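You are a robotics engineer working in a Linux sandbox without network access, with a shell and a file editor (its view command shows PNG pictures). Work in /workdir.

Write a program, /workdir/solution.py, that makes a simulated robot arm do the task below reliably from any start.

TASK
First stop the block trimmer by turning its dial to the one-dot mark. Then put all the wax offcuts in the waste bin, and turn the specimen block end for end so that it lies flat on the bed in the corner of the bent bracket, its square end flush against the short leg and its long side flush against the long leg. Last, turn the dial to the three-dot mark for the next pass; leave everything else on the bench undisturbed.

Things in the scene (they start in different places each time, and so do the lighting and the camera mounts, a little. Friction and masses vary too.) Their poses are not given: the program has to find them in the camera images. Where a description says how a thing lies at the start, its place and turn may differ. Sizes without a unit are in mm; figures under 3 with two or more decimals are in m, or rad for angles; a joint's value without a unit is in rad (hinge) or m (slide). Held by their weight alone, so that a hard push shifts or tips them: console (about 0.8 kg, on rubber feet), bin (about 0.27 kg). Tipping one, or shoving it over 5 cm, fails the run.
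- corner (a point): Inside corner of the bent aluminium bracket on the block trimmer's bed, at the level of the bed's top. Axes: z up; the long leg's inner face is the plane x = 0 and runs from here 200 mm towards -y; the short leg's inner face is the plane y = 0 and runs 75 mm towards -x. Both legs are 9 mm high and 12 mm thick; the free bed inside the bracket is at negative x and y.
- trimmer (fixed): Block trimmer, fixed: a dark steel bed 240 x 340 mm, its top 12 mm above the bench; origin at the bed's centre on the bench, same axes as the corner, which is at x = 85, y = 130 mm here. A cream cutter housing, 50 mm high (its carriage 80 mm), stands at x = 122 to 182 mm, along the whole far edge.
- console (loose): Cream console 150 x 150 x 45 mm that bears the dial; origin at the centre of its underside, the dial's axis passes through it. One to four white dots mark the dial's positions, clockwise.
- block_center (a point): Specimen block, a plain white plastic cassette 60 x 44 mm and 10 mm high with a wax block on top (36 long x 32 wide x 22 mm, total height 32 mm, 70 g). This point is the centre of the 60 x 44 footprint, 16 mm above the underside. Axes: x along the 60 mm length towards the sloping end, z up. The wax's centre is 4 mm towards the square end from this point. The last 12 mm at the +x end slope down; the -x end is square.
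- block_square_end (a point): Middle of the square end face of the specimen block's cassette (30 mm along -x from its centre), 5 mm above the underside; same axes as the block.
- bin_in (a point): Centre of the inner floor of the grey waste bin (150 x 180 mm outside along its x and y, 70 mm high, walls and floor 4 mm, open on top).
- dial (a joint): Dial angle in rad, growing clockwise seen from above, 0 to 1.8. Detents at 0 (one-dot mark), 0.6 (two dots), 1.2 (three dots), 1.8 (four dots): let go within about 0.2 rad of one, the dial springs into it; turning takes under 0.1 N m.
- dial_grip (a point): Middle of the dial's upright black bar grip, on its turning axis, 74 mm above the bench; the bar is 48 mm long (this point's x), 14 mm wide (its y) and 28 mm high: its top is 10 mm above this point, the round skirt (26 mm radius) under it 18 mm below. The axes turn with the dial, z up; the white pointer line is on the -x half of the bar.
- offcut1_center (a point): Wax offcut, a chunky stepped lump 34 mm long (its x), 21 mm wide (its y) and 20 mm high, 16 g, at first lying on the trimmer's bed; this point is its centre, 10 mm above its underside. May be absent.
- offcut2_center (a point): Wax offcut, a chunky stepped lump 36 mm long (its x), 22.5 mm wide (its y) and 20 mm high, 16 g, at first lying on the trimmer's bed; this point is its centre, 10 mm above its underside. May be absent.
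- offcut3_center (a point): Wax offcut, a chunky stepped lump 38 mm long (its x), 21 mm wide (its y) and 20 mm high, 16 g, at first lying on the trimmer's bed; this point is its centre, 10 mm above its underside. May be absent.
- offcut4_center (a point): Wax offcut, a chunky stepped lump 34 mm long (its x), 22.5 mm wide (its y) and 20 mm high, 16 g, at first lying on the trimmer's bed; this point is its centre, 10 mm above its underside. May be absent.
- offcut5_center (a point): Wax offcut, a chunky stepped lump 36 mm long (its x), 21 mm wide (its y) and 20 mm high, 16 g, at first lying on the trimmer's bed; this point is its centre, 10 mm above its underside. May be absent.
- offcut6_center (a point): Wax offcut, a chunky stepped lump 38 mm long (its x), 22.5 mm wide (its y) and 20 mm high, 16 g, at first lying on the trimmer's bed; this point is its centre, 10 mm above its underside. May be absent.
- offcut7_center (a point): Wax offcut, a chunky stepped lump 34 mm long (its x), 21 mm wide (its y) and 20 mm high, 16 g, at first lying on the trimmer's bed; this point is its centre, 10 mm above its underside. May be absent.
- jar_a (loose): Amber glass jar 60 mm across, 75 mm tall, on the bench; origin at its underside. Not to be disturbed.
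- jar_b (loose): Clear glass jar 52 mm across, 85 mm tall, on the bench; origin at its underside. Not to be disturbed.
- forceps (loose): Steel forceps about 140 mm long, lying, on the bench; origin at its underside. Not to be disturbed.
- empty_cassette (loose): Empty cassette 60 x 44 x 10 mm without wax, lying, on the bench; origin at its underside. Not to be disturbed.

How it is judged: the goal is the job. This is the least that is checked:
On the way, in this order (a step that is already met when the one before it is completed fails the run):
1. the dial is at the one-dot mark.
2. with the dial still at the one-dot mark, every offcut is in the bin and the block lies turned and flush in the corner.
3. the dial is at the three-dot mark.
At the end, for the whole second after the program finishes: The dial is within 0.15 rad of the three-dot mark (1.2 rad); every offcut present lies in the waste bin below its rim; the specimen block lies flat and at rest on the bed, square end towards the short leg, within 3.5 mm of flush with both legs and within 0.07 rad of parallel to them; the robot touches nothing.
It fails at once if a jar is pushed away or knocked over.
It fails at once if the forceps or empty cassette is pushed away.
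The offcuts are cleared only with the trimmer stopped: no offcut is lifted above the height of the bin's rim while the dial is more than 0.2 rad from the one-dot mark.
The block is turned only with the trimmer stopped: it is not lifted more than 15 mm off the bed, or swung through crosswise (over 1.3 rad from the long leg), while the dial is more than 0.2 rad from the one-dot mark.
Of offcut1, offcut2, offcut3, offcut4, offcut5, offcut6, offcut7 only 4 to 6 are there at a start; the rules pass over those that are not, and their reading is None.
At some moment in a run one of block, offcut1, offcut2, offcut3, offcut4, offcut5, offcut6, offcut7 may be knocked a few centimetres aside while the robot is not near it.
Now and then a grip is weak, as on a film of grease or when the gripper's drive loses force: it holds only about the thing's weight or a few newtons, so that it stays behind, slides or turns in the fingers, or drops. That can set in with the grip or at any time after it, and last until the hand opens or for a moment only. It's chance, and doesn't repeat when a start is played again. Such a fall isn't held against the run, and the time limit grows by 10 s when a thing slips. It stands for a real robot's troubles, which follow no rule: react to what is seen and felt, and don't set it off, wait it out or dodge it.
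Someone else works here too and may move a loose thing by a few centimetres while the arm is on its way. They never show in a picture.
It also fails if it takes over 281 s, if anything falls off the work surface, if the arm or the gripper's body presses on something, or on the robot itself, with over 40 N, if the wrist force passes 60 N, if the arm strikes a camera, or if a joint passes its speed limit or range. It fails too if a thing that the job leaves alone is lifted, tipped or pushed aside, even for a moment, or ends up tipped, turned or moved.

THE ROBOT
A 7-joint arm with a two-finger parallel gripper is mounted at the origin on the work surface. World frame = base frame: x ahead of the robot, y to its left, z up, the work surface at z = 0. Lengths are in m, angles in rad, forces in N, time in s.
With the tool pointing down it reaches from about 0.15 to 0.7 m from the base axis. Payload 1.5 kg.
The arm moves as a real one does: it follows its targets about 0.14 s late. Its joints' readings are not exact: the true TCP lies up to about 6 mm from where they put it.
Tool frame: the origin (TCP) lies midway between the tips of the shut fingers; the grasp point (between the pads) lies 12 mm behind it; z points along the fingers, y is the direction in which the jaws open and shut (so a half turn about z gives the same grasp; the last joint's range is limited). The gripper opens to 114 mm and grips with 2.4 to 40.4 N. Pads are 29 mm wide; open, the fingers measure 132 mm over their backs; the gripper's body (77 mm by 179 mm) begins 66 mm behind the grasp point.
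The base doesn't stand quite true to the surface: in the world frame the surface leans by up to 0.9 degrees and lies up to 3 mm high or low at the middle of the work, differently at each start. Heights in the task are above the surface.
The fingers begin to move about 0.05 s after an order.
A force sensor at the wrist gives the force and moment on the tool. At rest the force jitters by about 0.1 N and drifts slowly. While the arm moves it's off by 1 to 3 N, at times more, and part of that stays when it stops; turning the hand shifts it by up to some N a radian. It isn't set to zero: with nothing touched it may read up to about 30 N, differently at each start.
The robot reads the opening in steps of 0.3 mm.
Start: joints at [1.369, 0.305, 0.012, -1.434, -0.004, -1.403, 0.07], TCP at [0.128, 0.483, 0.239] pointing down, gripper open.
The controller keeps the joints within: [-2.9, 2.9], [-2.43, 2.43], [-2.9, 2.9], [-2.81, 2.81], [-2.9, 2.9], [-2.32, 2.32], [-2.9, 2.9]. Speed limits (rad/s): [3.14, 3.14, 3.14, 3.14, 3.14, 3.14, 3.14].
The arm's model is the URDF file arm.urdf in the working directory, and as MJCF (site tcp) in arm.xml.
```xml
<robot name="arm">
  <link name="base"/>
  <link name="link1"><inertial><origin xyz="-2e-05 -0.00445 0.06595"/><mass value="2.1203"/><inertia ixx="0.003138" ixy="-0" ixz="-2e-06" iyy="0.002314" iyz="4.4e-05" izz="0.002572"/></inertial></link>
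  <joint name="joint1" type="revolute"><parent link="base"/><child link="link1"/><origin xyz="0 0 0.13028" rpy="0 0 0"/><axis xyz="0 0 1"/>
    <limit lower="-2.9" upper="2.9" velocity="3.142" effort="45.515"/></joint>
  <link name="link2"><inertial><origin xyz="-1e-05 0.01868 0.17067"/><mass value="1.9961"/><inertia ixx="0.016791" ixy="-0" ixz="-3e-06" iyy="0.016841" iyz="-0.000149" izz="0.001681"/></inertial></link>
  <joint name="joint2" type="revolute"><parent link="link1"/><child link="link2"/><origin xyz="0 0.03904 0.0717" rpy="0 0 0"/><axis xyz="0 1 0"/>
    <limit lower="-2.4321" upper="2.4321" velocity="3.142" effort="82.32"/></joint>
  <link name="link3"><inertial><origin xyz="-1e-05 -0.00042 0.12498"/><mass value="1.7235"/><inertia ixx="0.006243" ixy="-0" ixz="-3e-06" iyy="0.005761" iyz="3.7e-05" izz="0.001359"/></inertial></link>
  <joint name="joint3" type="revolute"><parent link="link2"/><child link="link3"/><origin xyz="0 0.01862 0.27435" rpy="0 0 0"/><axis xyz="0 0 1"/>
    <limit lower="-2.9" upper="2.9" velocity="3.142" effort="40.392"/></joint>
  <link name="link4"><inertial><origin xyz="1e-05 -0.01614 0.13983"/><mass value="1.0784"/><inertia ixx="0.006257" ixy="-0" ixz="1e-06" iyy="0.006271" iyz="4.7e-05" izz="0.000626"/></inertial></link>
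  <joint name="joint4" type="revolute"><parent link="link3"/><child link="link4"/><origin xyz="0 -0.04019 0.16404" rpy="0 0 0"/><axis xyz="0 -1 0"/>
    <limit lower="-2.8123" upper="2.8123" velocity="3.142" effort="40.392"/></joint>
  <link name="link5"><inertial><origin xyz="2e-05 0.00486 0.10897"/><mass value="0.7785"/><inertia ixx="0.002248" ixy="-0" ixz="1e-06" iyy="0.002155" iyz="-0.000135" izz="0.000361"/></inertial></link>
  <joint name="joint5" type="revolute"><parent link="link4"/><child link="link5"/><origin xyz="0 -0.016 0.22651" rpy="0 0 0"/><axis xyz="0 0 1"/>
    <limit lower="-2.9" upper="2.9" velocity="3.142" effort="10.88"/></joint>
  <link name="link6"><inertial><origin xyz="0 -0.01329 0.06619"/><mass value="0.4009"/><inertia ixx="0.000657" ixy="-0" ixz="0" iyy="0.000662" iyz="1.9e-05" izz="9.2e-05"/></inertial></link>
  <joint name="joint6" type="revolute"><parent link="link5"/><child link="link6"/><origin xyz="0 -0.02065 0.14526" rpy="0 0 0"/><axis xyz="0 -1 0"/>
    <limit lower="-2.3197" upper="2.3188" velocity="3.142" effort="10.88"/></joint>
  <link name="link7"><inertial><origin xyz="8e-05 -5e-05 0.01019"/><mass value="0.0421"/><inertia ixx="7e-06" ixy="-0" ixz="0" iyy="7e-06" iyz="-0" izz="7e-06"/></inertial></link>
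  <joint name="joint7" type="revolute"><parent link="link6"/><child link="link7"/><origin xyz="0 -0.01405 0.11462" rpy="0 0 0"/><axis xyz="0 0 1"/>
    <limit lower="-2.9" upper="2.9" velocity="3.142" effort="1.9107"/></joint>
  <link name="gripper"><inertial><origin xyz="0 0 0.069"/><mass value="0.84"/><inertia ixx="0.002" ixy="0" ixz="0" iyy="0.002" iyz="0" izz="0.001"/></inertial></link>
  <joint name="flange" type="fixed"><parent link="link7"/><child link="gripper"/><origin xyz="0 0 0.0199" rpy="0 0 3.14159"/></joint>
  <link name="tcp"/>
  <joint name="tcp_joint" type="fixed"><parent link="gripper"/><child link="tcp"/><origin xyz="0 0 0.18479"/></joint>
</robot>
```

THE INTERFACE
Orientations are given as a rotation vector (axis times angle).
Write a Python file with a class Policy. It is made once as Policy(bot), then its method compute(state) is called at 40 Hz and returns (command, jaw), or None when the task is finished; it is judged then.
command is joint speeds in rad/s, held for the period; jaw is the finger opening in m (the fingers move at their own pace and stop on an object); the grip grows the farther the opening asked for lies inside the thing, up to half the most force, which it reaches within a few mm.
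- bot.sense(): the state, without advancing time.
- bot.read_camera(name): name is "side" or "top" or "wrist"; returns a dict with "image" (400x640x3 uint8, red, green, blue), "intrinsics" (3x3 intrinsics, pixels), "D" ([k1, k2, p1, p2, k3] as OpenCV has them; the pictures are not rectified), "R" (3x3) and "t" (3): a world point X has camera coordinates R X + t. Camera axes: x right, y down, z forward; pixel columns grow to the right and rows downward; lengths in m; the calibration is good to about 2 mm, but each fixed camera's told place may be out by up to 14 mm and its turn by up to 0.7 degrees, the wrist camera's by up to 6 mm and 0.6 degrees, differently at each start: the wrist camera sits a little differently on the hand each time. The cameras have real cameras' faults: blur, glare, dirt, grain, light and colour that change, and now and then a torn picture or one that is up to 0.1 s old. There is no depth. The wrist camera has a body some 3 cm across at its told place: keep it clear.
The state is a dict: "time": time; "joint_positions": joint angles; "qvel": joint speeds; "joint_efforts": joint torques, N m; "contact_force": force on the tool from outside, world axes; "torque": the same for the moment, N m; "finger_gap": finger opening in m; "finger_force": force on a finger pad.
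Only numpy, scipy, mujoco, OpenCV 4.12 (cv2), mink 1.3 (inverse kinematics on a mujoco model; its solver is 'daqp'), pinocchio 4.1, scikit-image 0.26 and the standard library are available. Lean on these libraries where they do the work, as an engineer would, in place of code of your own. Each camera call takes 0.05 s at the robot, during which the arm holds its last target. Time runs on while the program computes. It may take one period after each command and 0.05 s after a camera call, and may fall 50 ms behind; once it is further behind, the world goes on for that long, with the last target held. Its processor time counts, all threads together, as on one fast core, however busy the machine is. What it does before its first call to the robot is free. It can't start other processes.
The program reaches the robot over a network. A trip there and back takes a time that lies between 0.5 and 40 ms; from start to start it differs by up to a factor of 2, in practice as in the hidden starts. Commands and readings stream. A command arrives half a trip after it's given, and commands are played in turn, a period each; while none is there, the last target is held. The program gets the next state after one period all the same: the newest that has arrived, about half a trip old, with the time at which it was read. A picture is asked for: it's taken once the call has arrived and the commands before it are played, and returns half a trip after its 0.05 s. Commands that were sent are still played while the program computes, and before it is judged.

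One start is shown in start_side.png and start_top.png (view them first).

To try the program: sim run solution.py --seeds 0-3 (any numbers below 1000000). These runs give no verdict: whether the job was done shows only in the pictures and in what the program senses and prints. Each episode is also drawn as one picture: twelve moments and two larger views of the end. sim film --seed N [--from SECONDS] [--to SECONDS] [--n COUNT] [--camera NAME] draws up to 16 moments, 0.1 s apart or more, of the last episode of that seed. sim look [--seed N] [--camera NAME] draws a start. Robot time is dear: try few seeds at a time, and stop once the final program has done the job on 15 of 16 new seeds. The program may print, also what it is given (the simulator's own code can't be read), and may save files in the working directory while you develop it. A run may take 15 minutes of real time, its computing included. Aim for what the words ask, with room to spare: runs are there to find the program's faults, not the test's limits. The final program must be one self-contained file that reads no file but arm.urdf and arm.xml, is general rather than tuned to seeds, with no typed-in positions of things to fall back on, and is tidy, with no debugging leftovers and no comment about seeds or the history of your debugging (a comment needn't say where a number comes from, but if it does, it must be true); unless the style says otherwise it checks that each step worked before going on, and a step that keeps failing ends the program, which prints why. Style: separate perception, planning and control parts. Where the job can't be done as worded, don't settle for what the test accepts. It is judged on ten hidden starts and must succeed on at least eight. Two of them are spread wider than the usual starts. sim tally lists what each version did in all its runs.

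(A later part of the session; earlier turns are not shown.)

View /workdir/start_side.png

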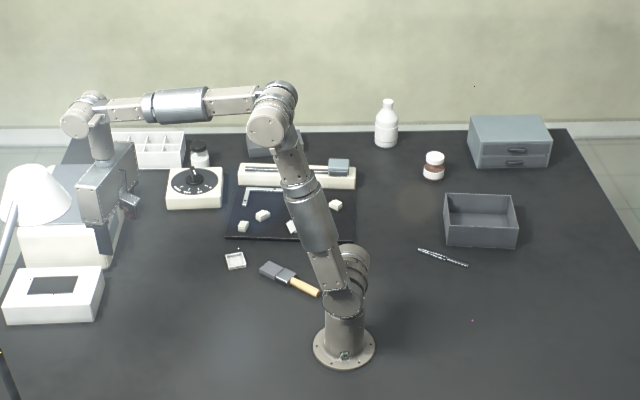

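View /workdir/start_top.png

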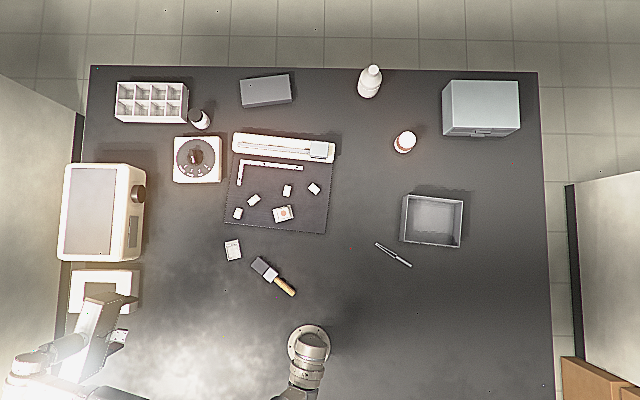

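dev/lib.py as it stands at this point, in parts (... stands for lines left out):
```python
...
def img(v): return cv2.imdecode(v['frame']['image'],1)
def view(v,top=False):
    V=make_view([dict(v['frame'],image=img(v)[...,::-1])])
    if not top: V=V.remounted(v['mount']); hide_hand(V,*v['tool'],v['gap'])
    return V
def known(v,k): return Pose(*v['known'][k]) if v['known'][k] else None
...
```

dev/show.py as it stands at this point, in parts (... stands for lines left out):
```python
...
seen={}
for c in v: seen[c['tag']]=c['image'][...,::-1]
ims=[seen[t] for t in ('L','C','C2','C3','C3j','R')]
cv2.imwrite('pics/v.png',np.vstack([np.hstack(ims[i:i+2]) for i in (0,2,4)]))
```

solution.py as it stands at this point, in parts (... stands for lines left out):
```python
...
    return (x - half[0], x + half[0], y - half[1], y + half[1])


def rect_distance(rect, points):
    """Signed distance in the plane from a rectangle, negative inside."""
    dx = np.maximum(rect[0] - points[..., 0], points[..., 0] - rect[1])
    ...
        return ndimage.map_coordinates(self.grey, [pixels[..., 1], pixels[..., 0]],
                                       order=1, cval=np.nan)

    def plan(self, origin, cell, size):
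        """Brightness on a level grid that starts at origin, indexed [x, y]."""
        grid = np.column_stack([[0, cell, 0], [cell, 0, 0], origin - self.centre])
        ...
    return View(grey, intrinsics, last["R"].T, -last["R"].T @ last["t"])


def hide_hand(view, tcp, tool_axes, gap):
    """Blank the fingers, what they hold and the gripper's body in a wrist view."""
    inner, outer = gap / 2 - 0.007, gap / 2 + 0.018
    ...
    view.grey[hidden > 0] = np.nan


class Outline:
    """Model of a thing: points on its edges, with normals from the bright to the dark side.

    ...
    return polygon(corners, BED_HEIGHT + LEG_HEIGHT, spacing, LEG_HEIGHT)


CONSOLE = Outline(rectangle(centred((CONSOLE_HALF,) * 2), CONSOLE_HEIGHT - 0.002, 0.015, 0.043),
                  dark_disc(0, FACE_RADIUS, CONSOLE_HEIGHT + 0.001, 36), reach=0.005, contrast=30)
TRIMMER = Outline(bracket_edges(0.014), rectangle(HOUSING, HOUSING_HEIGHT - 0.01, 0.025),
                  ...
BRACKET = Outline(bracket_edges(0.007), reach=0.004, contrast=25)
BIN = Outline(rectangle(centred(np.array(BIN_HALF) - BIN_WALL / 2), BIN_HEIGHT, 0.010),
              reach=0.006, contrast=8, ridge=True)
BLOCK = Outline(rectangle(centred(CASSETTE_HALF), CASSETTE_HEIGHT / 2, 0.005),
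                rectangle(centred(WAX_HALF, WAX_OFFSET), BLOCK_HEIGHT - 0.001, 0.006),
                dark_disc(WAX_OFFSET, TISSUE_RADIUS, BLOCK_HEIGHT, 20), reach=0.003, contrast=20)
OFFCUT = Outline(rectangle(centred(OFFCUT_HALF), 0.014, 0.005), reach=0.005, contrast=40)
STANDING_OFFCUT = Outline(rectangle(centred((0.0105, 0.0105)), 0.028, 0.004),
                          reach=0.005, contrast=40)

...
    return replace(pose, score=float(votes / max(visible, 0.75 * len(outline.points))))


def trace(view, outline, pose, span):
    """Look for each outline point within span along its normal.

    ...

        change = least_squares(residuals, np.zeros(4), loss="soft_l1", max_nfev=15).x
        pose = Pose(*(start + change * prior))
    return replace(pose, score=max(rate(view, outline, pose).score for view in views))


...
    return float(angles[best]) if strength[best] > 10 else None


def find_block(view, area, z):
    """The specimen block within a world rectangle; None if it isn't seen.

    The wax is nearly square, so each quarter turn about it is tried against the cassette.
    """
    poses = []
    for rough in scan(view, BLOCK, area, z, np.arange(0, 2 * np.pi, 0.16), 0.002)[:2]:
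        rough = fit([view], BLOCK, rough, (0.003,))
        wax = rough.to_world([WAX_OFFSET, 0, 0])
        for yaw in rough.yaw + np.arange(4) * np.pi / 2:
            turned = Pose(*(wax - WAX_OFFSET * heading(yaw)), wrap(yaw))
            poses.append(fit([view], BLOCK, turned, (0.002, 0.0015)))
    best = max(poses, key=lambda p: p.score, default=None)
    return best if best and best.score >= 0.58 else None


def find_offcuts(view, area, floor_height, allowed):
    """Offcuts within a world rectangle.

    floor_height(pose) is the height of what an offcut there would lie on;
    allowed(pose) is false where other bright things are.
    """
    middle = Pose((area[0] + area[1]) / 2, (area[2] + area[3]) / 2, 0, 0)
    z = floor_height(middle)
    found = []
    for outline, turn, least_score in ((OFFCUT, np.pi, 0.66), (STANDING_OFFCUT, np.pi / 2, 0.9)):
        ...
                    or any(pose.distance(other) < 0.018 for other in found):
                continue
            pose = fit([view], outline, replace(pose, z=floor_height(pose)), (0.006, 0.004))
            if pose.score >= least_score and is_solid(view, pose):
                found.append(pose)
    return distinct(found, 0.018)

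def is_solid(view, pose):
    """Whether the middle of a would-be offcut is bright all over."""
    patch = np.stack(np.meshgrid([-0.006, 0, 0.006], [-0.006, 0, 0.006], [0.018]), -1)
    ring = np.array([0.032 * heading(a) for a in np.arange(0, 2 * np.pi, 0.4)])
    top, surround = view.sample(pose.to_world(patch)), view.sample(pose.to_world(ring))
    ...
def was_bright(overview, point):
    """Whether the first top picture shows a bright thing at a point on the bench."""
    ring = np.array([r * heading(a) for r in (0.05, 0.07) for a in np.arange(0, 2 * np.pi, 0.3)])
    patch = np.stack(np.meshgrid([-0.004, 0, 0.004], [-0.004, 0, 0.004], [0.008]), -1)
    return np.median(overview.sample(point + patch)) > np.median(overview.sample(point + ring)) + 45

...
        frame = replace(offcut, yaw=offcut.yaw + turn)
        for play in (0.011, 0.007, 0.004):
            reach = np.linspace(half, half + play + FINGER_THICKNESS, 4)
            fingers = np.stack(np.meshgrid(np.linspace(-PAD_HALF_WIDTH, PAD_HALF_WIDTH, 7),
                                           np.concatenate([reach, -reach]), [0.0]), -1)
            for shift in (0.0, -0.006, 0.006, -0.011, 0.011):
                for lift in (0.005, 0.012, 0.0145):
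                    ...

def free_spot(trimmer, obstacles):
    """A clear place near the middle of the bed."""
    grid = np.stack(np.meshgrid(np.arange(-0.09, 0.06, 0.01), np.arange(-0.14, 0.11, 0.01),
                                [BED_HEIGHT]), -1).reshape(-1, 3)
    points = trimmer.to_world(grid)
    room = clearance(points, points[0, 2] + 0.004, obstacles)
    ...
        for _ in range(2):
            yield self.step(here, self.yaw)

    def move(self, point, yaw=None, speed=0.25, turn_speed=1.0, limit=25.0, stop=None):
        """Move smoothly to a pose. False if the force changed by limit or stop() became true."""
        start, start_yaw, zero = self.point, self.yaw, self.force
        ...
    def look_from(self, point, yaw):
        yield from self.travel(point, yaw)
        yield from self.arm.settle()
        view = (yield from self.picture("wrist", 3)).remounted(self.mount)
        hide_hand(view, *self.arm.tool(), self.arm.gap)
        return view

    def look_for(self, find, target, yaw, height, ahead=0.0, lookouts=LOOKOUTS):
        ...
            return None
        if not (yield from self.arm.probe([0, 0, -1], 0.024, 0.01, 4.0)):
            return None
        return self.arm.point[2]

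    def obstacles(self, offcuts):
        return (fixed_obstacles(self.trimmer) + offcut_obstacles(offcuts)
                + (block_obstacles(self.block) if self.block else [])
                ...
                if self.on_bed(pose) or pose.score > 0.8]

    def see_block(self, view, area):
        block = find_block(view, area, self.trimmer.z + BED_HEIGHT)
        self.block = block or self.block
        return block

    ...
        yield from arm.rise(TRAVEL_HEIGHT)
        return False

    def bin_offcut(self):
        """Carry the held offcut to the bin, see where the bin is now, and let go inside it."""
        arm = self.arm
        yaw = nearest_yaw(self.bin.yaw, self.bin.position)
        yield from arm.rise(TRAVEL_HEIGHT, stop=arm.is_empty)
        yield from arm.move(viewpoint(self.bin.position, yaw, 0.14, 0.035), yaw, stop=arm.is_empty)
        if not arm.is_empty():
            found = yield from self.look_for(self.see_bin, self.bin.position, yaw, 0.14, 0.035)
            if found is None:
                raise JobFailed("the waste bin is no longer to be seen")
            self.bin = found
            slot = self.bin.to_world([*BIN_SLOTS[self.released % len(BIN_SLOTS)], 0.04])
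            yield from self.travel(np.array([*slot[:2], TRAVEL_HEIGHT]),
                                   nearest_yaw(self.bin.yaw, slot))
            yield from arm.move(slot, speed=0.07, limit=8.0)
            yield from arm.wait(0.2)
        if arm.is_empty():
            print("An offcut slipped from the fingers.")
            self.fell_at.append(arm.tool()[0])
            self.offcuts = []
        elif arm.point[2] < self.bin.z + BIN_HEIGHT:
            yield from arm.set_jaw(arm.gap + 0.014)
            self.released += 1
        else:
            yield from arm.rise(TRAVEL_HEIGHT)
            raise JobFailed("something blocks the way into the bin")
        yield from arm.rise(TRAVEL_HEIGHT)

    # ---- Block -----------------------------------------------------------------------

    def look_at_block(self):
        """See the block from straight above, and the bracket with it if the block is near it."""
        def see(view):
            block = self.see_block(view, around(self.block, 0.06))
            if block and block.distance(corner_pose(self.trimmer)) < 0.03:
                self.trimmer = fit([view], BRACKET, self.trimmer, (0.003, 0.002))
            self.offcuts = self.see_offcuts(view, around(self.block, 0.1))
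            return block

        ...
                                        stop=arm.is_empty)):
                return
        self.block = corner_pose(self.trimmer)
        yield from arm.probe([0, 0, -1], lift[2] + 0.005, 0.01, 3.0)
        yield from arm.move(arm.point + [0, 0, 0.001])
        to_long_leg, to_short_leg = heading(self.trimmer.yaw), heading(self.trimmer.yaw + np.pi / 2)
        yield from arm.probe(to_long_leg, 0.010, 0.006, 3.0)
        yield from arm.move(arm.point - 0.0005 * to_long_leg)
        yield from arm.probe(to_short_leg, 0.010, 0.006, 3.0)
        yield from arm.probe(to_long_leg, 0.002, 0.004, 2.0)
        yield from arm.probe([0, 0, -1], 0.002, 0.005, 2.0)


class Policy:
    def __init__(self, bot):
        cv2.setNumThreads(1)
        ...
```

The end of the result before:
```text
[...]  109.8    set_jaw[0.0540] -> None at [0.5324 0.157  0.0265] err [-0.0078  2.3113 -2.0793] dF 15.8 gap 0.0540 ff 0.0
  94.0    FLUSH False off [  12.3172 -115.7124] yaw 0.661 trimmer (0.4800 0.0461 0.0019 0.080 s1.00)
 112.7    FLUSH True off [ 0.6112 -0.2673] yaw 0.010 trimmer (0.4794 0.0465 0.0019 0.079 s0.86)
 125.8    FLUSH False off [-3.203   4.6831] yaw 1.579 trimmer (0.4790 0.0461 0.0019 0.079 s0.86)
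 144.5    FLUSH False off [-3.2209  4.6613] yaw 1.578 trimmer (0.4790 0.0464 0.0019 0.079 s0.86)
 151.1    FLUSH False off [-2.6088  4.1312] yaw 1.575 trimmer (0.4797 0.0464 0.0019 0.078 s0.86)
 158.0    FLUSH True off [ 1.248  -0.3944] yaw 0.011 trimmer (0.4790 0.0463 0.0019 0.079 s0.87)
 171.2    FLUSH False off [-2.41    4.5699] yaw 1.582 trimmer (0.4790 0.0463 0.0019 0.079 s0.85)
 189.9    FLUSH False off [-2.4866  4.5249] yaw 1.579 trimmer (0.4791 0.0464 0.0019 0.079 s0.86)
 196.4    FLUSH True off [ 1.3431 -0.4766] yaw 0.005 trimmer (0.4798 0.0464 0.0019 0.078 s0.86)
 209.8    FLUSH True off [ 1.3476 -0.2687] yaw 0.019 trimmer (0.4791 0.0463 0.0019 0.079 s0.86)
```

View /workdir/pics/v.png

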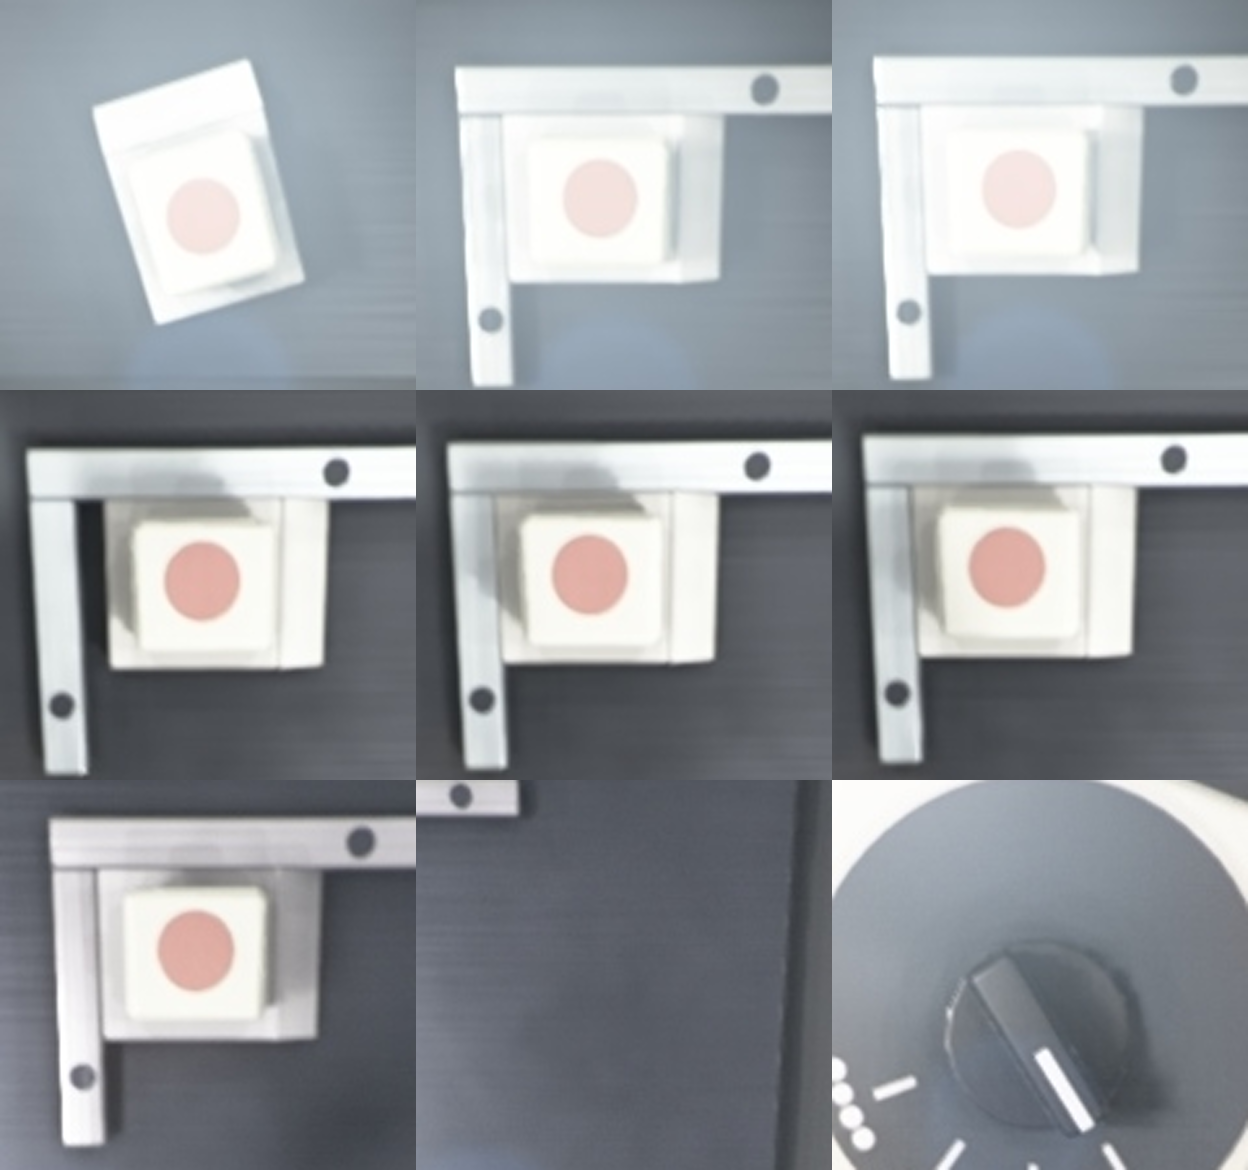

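```bash
cd /workdir; python - <<'E'
s=open('solution.py').read()
def rep(a,b):
    global s
    assert s.count(a)==1,a
    s=s.replace(a,b)
rep('''    def plan(self, origin''','''    def without(self, boxes):
        """The view with boxes, each given by its corners in the world, blanked."""
        hidden = np.zeros(self.grey.shape, np.uint8)
        for corners in boxes:
            cv2.fillConvexPoly(hidden, cv2.convexHull(np.int32(np.rint(self.project(corners)))), 1)
        return replace(self, grey=np.where(hidden, np.float32(np.nan), self.grey))

    def plan(self, origin''')
a=s.index("def hide_hand"); b=s.index("class Outline")
s=s[:a]+'''def box_corners(xs, ys, zs):
    return np.stack(np.meshgrid(xs, ys, zs), -1).reshape(-1, 3)


def hide_hand(view, tcp, tool_axes, gap):
    """A wrist view without the fingers, what they hold and the gripper's body."""
    inner, outer = gap / 2 - 0.007, gap / 2 + 0.018
    boxes = [((-0.022, 0.022), (side * inner, side * outer), (-0.085, 0.006)) for side in (-1, 1)]
    boxes.append(((-0.04, 0.021), (-0.10, 0.10), (-0.10, -0.084)))
    if 0.008 < gap < 0.04:
        boxes.append(((-0.03, 0.03), (-outer, outer), (-0.03, 0.012)))
    return view.without(box_corners(*box) @ tool_axes.T + tcp for box in boxes)


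def hide_rects(view, frame, rects, z):
    """A view without some level rectangles of a thing."""
    return view.without(frame.to_world(box_corners(rect[:2], rect[2:], [z])) for rect in rects)


'''+s[b:]
rep('''        view = (yield from self.picture("wrist", 3)).remounted(self.mount)
        hide_hand(view, *self.arm.tool(), self.arm.gap)
        return view''','''        view = yield from self.picture("wrist", 3)
        return hide_hand(view.remounted(self.mount), *self.arm.tool(), self.arm.gap)''')
a=s.index("BLOCK = Outline"); b=s.index("OFFCUT = Outline")
s=s[:a]+'''CASSETTE = Outline(cassette_edges(), reach=0.002, contrast=20)
TISSUE = Outline(dark_disc(WAX_OFFSET, TISSUE_RADIUS, BLOCK_HEIGHT, 20), reach=0.002, contrast=10)
BLOCK = Outline(cassette_edges(), dark_disc(WAX_OFFSET, TISSUE_RADIUS, BLOCK_HEIGHT, 30),
                reach=0.003, contrast=12)
'''+s[b:]
rep('''CONSOLE = Outline(''','''def cassette_edges():
    rows = rectangle(centred(CASSETTE_HALF), CASSETTE_HEIGHT, 0.005, CASSETTE_HEIGHT)
    rows[rows[:, 0] > CASSETTE_HALF[0] - 0.006, 2] = 0.004
    return rows


CONSOLE = Outline(''')
a=s.index("def find_block"); b=s.index("def find_offcuts")
s=s[:a]+'''def find_block(view, area, z):
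    """The specimen block within a world rectangle; None unless it is seen which way it lies.

    The tissue marks the wax's centre. Each quarter turn about it is tried against the
    cassette's edges, which lie at a different distance at either end.
    """
    for rough in scan(view, BLOCK, area, z, np.arange(0, 2 * np.pi, 0.16), 0.002)[:3]:
        rough = fit([view], BLOCK, rough, (0.004, 0.003))
        tissue = fit([view], TISSUE, rough, (0.003, 0.002))
        if tissue.score < 0.6:
            continue
        wax = tissue.to_world([WAX_OFFSET, 0, 0])
        turns = [Pose(*(wax - WAX_OFFSET * heading(yaw)), wrap(yaw))
                 for yaw in rough.yaw + np.arange(4) * np.pi / 2]
        strengths = [edge_strength(view, CASSETTE, pose) for pose in turns]
        second, best = np.argsort(strengths)[-2:]
        if strengths[best] > max(6, 1.2 * strengths[second]):
            block = fit([view], BLOCK, turns[best], (0.003, 0.0015))
            if block.score > 0.6:
                return block
    return None


'''+s[b:]
a=s.index("def rate("); b=s.index("def trace(")
s=s[:a]+'''def across_outline(view, outline, pose):
    """Brightness just inside, on and just outside each point of an outline."""
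    return [view.sample(pose.to_world(outline.points + k * outline.reach * outline.normals))
            for k in (-1, 0, 1)]


def visible_share(view, outline, pose):
    return np.isfinite(sum(across_outline(view, outline, pose))).mean()


def rate(view, outline, pose):
    """The mean vote of an outline's visible points."""
    votes = outline.vote(*across_outline(view, outline, pose))
    return float(votes.mean() / max(visible_share(view, outline, pose), 0.75))


def edge_strength(view, outline, pose):
    inside, _, outside = across_outline(view, outline, pose)
    return np.nan_to_num(inside - outside).mean()


'''+s[b:]
rep("max(rate(view, outline, pose).score for view in views)","max(rate(view, outline, pose) for view in views)")
rep("if pose.score >= least_score and is_solid(view, pose):","""if (pose.score >= least_score and visible_share(view, outline, pose) > 0.9
                    and is_solid(view, pose)):""")
rep("np.stack(np.meshgrid([-0.006, 0, 0.006], [-0.006, 0, 0.006], [0.018]), -1)","lattice([-0.006, 0, 0.006], [-0.006, 0, 0.006], [0.018])")
rep("np.stack(np.meshgrid([-0.004, 0, 0.004], [-0.004, 0, 0.004], [0.008]), -1)","lattice([-0.004, 0, 0.004], [-0.004, 0, 0.004], [0.008])")
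rep("""np.stack(np.meshgrid(np.linspace(-PAD_HALF_WIDTH, PAD_HALF_WIDTH, 7),
                                           np.concatenate([reach, -reach]), [0.0]), -1)""","""lattice(np.linspace(-PAD_HALF_WIDTH, PAD_HALF_WIDTH, 7), [*reach, *-reach], [0])""")
rep("""np.stack(np.meshgrid(np.arange(-0.09, 0.06, 0.01), np.arange(-0.14, 0.11, 0.01),
                                [BED_HEIGHT]), -1).reshape(-1, 3)""","lattice(np.arange(-0.09, 0.06, 0.01), np.arange(-0.14, 0.11, 0.01), [BED_HEIGHT])")
rep('''def box_corners(xs, ys, zs):
    return np.stack(np.meshgrid(xs, ys, zs), -1).reshape(-1, 3)


''','')
s=s.replace("box_corners(","lattice(")
rep('''def rect_distance''','''def lattice(xs, ys, zs):
    """All the points that have one of each list of coordinates."""
    return np.stack(np.meshgrid(xs, ys, zs), -1).reshape(-1, 3)


def rect_distance''')
rep('''        block = find_block(view, area, self.trimmer.z + BED_HEIGHT)
''','''        view = hide_rects(view, self.trimmer, (LONG_LEG, SHORT_LEG), BED_HEIGHT + LEG_HEIGHT)
        block = find_block(view, area, self.trimmer.z + BED_HEIGHT)
''')
rep('''                self.trimmer = fit([view], BRACKET, self.trimmer, (0.003, 0.002))
''','''                bare = hide_rects(view, block, [centred(CASSETTE_HALF)], CASSETTE_HEIGHT)
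                self.trimmer = fit([bare], BRACKET, self.trimmer, (0.003, 0.002))
''')
rep('''        return self.arm.point[2]

''','''        height = self.arm.point[2]
        yield from self.arm.rise(TRAVEL_HEIGHT)
        return height

''')
a=s.index("        yield from arm.probe([0, 0, -1], lift[2]"); b=s.index("class Policy")
s=s[:a]+'''        yield from arm.probe([0, 0, -1], lift[2] + 0.005, 0.01, 3.0)
        yield from arm.move(arm.point + [0, 0, 0.003])
        # The arm is soft sideways, so the block slides that way first, just off the bed.
        to_long_leg, to_short_leg = heading(self.trimmer.yaw), heading(self.trimmer.yaw + np.pi / 2)
        yield from arm.probe(to_short_leg, 0.010, 0.008, 2.5)
        yield from arm.probe(to_long_leg, 0.010, 0.008, 2.5)
        yield from arm.probe(to_short_leg, 0.003, 0.008, 2.5)
        yield from arm.probe([0, 0, -1], 0.005, 0.008, 2.5)


'''+s[b:]
a=s.index("    def bin_offcut"); b=s.index("    # ---- Block")
s=s[:a]+'''    def bin_offcut(self):
        """Carry the held offcut to the bin and let go inside it."""
        arm = self.arm
        yaw = nearest_yaw(self.bin.yaw, self.bin.position)
        yield from arm.rise(TRAVEL_HEIGHT, stop=arm.is_empty)
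        yield from arm.move(viewpoint(self.bin.position, yaw, 0.14, 0.035), yaw, stop=arm.is_empty)
        for _ in range(3):
            entered = not arm.is_empty() and (yield from self.enter_bin(yaw))
            if arm.is_empty():
                print("An offcut slipped from the fingers.")
                self.fell_at.append(arm.tool()[0])
                self.offcuts = []
                return
            if entered:
                yield from arm.set_jaw(arm.gap + 0.014)
                self.released += 1
                yield from arm.rise(TRAVEL_HEIGHT)
                return
        raise JobFailed("the hand cannot get into the bin")

    def enter_bin(self, yaw):
        """See where the bin is now and lower the hand into it. True if it is below the rim."""
        found = yield from self.look_for(self.see_bin, self.bin.position, yaw, 0.14, 0.035)
        if found is None:
            return False
        self.bin = found
        slot = found.to_world([*BIN_SLOTS[self.released % len(BIN_SLOTS)], 0.035])
        yield from self.travel(np.array([*slot[:2], TRAVEL_HEIGHT]), nearest_yaw(found.yaw, slot))
        yield from self.arm.move(slot, speed=0.07, limit=8.0)
        yield from self.arm.wait(0.2)
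        return self.arm.point[2] < found.z + BIN_HEIGHT - 0.01

'''+s[b:]
rep("speed=0.25, turn_speed=1.0","speed=0.28, turn_speed=1.0")
open('solution.py','w').write(s)
s=open('dev/lib.py').read()
s=s.replace("V=V.remounted(v['mount']); hide_hand(V,*v['tool'],v['gap'])","V=hide_hand(V.remounted(v['mount']),*v['tool'],v['gap'])")
open('dev/lib.py','w').write(s)
E
cat > dev/t2.py <<'E'
from lib import *
import solution as S
es=S.edge_strength; log=[]
def e2(*a): r=es(*a); log.append(r); return r
S.edge_strength=e2
for k in sys.argv[1:]:
    L=load(k)
    for i,v in enumerate(L['views']):
        b=known(v,'block'); t=known(v,'trimmer')
        if not b: continue
        V=view(v)
        if np.linalg.norm(V.centre[:2]-b.position[:2])>0.15: continue
        log.clear()
        r=find_block(hide_rects(V,t,(LONG_LEG,SHORT_LEG),.021),around(b,.06),t.z+.012)
        o=''
        if r and r.distance(corner_pose(t))<.03:
            t=fit([hide_rects(V,r,[centred(CASSETTE_HALF)],.01)],BRACKET,t,(.003,.002)); g=corner_pose(t); o='%s %.3f'%(g.to_local(r.position)[:2]*1e3,wrap(r.yaw-g.yaw))
        print(k,i,'cam',(V.centre-b.position)*1e3,f([r]),np.array(log),o)
E
python dev/t2.py 540 817 559
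for s in $(seq 20 59); do sim look --seed $s --camera wrist >/dev/null; done; python - <<'E'
import cv2,glob,numpy as np,os
fs=sorted(glob.glob('pics/look_*.png'),key=lambda x:int(x[10:-4]))[-40:]
ims=[cv2.resize(cv2.imread(x),(320,200),interpolation=cv2.INTER_AREA) for x in fs]
cv2.imwrite('pics/v.png',np.vstack([np.hstack(ims[i:i+5]) for i in range(0,40,5)]))
E
```

View /workdir/pics/v.png

```text
540 10 cam [ -46.3 -138.9  279.7] None [ 2.  -0.   2.2  1.2  4.8 -2.6  0.8  6.9 -0.8 -0.4  0.2 -0.1] 
540 12 cam [  42.4 -102.6  279.7] None [10.6  4.5  5.   0.6] 
540 20 cam [  5.7  74.5 277.7] 0.4802 -0.0548 0.0139 0.141 s=1.00 [115.9  12.3  55.7   7.4] 
540 22 cam [115.1  27.  372.9] 0.4793 -0.0535 0.0139 0.154 s=1.00 [103.7   0.8  57.6  -5.3] 
540 23 cam [ 21.8 -72.1 372.3] 0.4810 -0.0551 0.0139 0.152 s=1.00 [108.7   6.6  49.6  -7. ] 
540 25 cam [  3.9  -1.8 277.5] 0.4805 -0.0545 0.0139 0.148 s=1.00 [66.7 -1.1 34.1 -2.7] 
540 26 cam [  3.7  -2.1 277.6] 0.6119 -0.0395 0.0139 -1.713 s=0.94 [34.5  1.4 17.8 -1.4] [1.  0.1] -0.012
540 29 cam [  3.5  -1.7 277.5] 0.6121 -0.0398 0.0139 -1.715 s=0.94 [35.   1.8 18.  -1.3] [ 1.1 -0. ] -0.013
817 10 cam [  20.8 -102.8  282.1] 0.4535 0.1731 0.0146 2.936 s=0.97 [82.1 25.1 16.7 16.4] 
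817 12 cam [ 81.2 -74.7 278.3] 0.4508 0.1734 0.0146 2.932 s=1.00 [90.6 -9.4 47.5 -6.2] 
817 14 cam [115.8  17.3 278.2] 0.4486 0.1724 0.0146 2.984 s=1.00 [104.5   1.5  47.9 -15.1] 
817 21 cam [ 32.7 -50.8 373.4] 0.4523 0.1719 0.0146 2.981 s=1.00 [136.3  -1.9  68.   -3.5] 
817 22 cam [103.5  65.2 373.5] 0.4493 0.1714 0.0146 2.983 s=1.00 [96.4  7.7 41.9 -9.3] 
817 23 cam [  0.6  -2.3 278.5] 0.4522 0.1718 0.0146 2.979 s=1.00 [131.5   0.6  61.6  -8.8] 
817 24 cam [  1.1  -3.6 278.5] 0.5741 0.2225 0.0146 -1.531 s=1.00 [80.6 13.4 21.3 -2.6] [ 9.1 -0.3] -0.038
817 25 cam [  1.   -3.  278.8] 0.5734 0.2308 0.0146 -1.541 s=0.94 [53.  15.7 20.9 -1.1] [ 0.9 -0.3] -0.048
817 26 cam [  1.3  -3.2 278.6] 0.5732 0.2302 0.0146 -1.542 s=0.94 [50.7 16.3 18.9 -2.1] [ 1.2 -0.4] -0.049
817 29 cam [  0.7  -2.2 278.7] 0.5737 0.2301 0.0146 -1.546 s=0.94 [48.1 17.8 17.6 -0. ] [ 1.3 -0.3] -0.053
817 32 cam [-26.7   3.2 373.6] 0.5737 0.2296 0.0146 -1.538 s=0.94 [47.2 14.3 17.8 -5.4] [ 1.3 -0.3] -0.046
817 33 cam [ -98.  -112.3  373.6] None [] 
817 35 cam [  0.7  -2.9 278.8] 0.5738 0.2302 0.0146 -1.544 s=0.94 [49.1 17.4 17.7 -1. ] [ 1.2 -0.3] -0.050
817 38 cam [  0.7  -2.4 278.7] 0.5736 0.2301 0.0146 -1.544 s=0.94 [50.  15.9 19.3 -0.5] [ 1.2 -0.4] -0.051
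817 41 cam [-26.6   2.7 373.6] 0.5737 0.2296 0.0146 -1.539 s=0.94 [47.5 14.5 17.2 -5.6] [ 1.3 -0.3] -0.046
817 42 cam [ -97.7 -113.8  373.5] None [] 
817 44 cam [  0.8  -3.  278.8] 0.5739 0.2301 0.0146 -1.545 s=0.94 [48.2 17.8 17.5 -0.8] [ 1.2 -0.3] -0.052
817 47 cam [  0.6  -2.3 278.6] 0.5735 0.2301 0.0146 -1.544 s=0.94 [50.2 16.1 19.3 -0.6] [ 1.2 -0.3] -0.051
559 16 cam [106.3 -34.9 281. ] None [] 
559 19 cam [ 18.4 -88.1 376.1] 0.4215 0.1304 0.0139 -0.816 s=1.00 [70.3  2.8 32.5 -6.6] 
559 20 cam [ 88.9  29.6 376.1] 0.4193 0.1293 0.0139 -0.840 s=1.00 [103.2   7.   56.3   1.4] 
559 21 cam [ -0.3   0.7 278.6] 0.4207 0.1293 0.0139 -0.823 s=1.00 [100.1   5.8  50.   -2.4] 
559 22 cam [ -0.3   1.2 278.5] 0.5343 0.1501 0.0139 -1.524 s=0.94 [41.9 11.9 19.4  0.7] [ 1.1 -0. ] -0.032
559 25 cam [ -1.    2.  278.8] 0.5341 0.1498 0.0139 -1.523 s=0.94 [39.8 12.5 19.7 -0. ] [1.  0.2] -0.032
559 28 cam [-28.6   6.1 373.8] 0.5344 0.1500 0.0139 -1.517 s=0.94 [39.6 14.7 18.8  0.2] [1.  0.3] -0.025
559 29 cam [ -99.5 -111.2  373.6] None [] 
559 31 cam [ -0.5   0.9 279. ] 0.5341 0.1500 0.0139 -1.520 s=0.94 [42.4 12.5 20.5  1.2] [1.  0.2] -0.029
559 32 cam [ -0.3   1.6 278.5] 0.5346 0.1493 0.0139 -1.521 s=0.94 [42.4 14.3 20.2  3. ] [ 1.6 -0.2] -0.029
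559 33 cam [  0.2   0.4 278.8] 0.5338 0.1490 0.0139 -1.520 s=0.94 [42.2 13.9 20.   2.3] [ 1.9 -0.1] -0.029
559 36 cam [ -1.    2.  278.8] 0.5340 0.1491 0.0139 -1.519 s=0.94 [40.6 11.8 20.8  0.6] [ 1.7 -0. ] -0.028
559 39 cam [-28.7   7.3 373.8] 0.5344 0.1493 0.0139 -1.511 s=0.94 [39.3 15.3 18.6  0.8] [1.6 0.2] -0.019
559 40 cam [ -99.6 -110.4  373.6] None [] 
559 42 cam [ -0.4   1.  279.1] 0.5340 0.1492 0.0139 -1.519 s=0.94 [41.9 12.9 20.3  1.5] [1.8 0. ] -0.028
559 43 cam [ -0.3   1.7 278.5] 0.5346 0.1491 0.0139 -1.521 s=0.94 [43.3 13.8 20.2  2.2] [ 1.8 -0.2] -0.028
559 46 cam [ -1.    2.  278.8] 0.5340 0.1491 0.0139 -1.519 s=0.94 [41.7 11.9 20.8  0.6] [ 1.7 -0. ] -0.028
```

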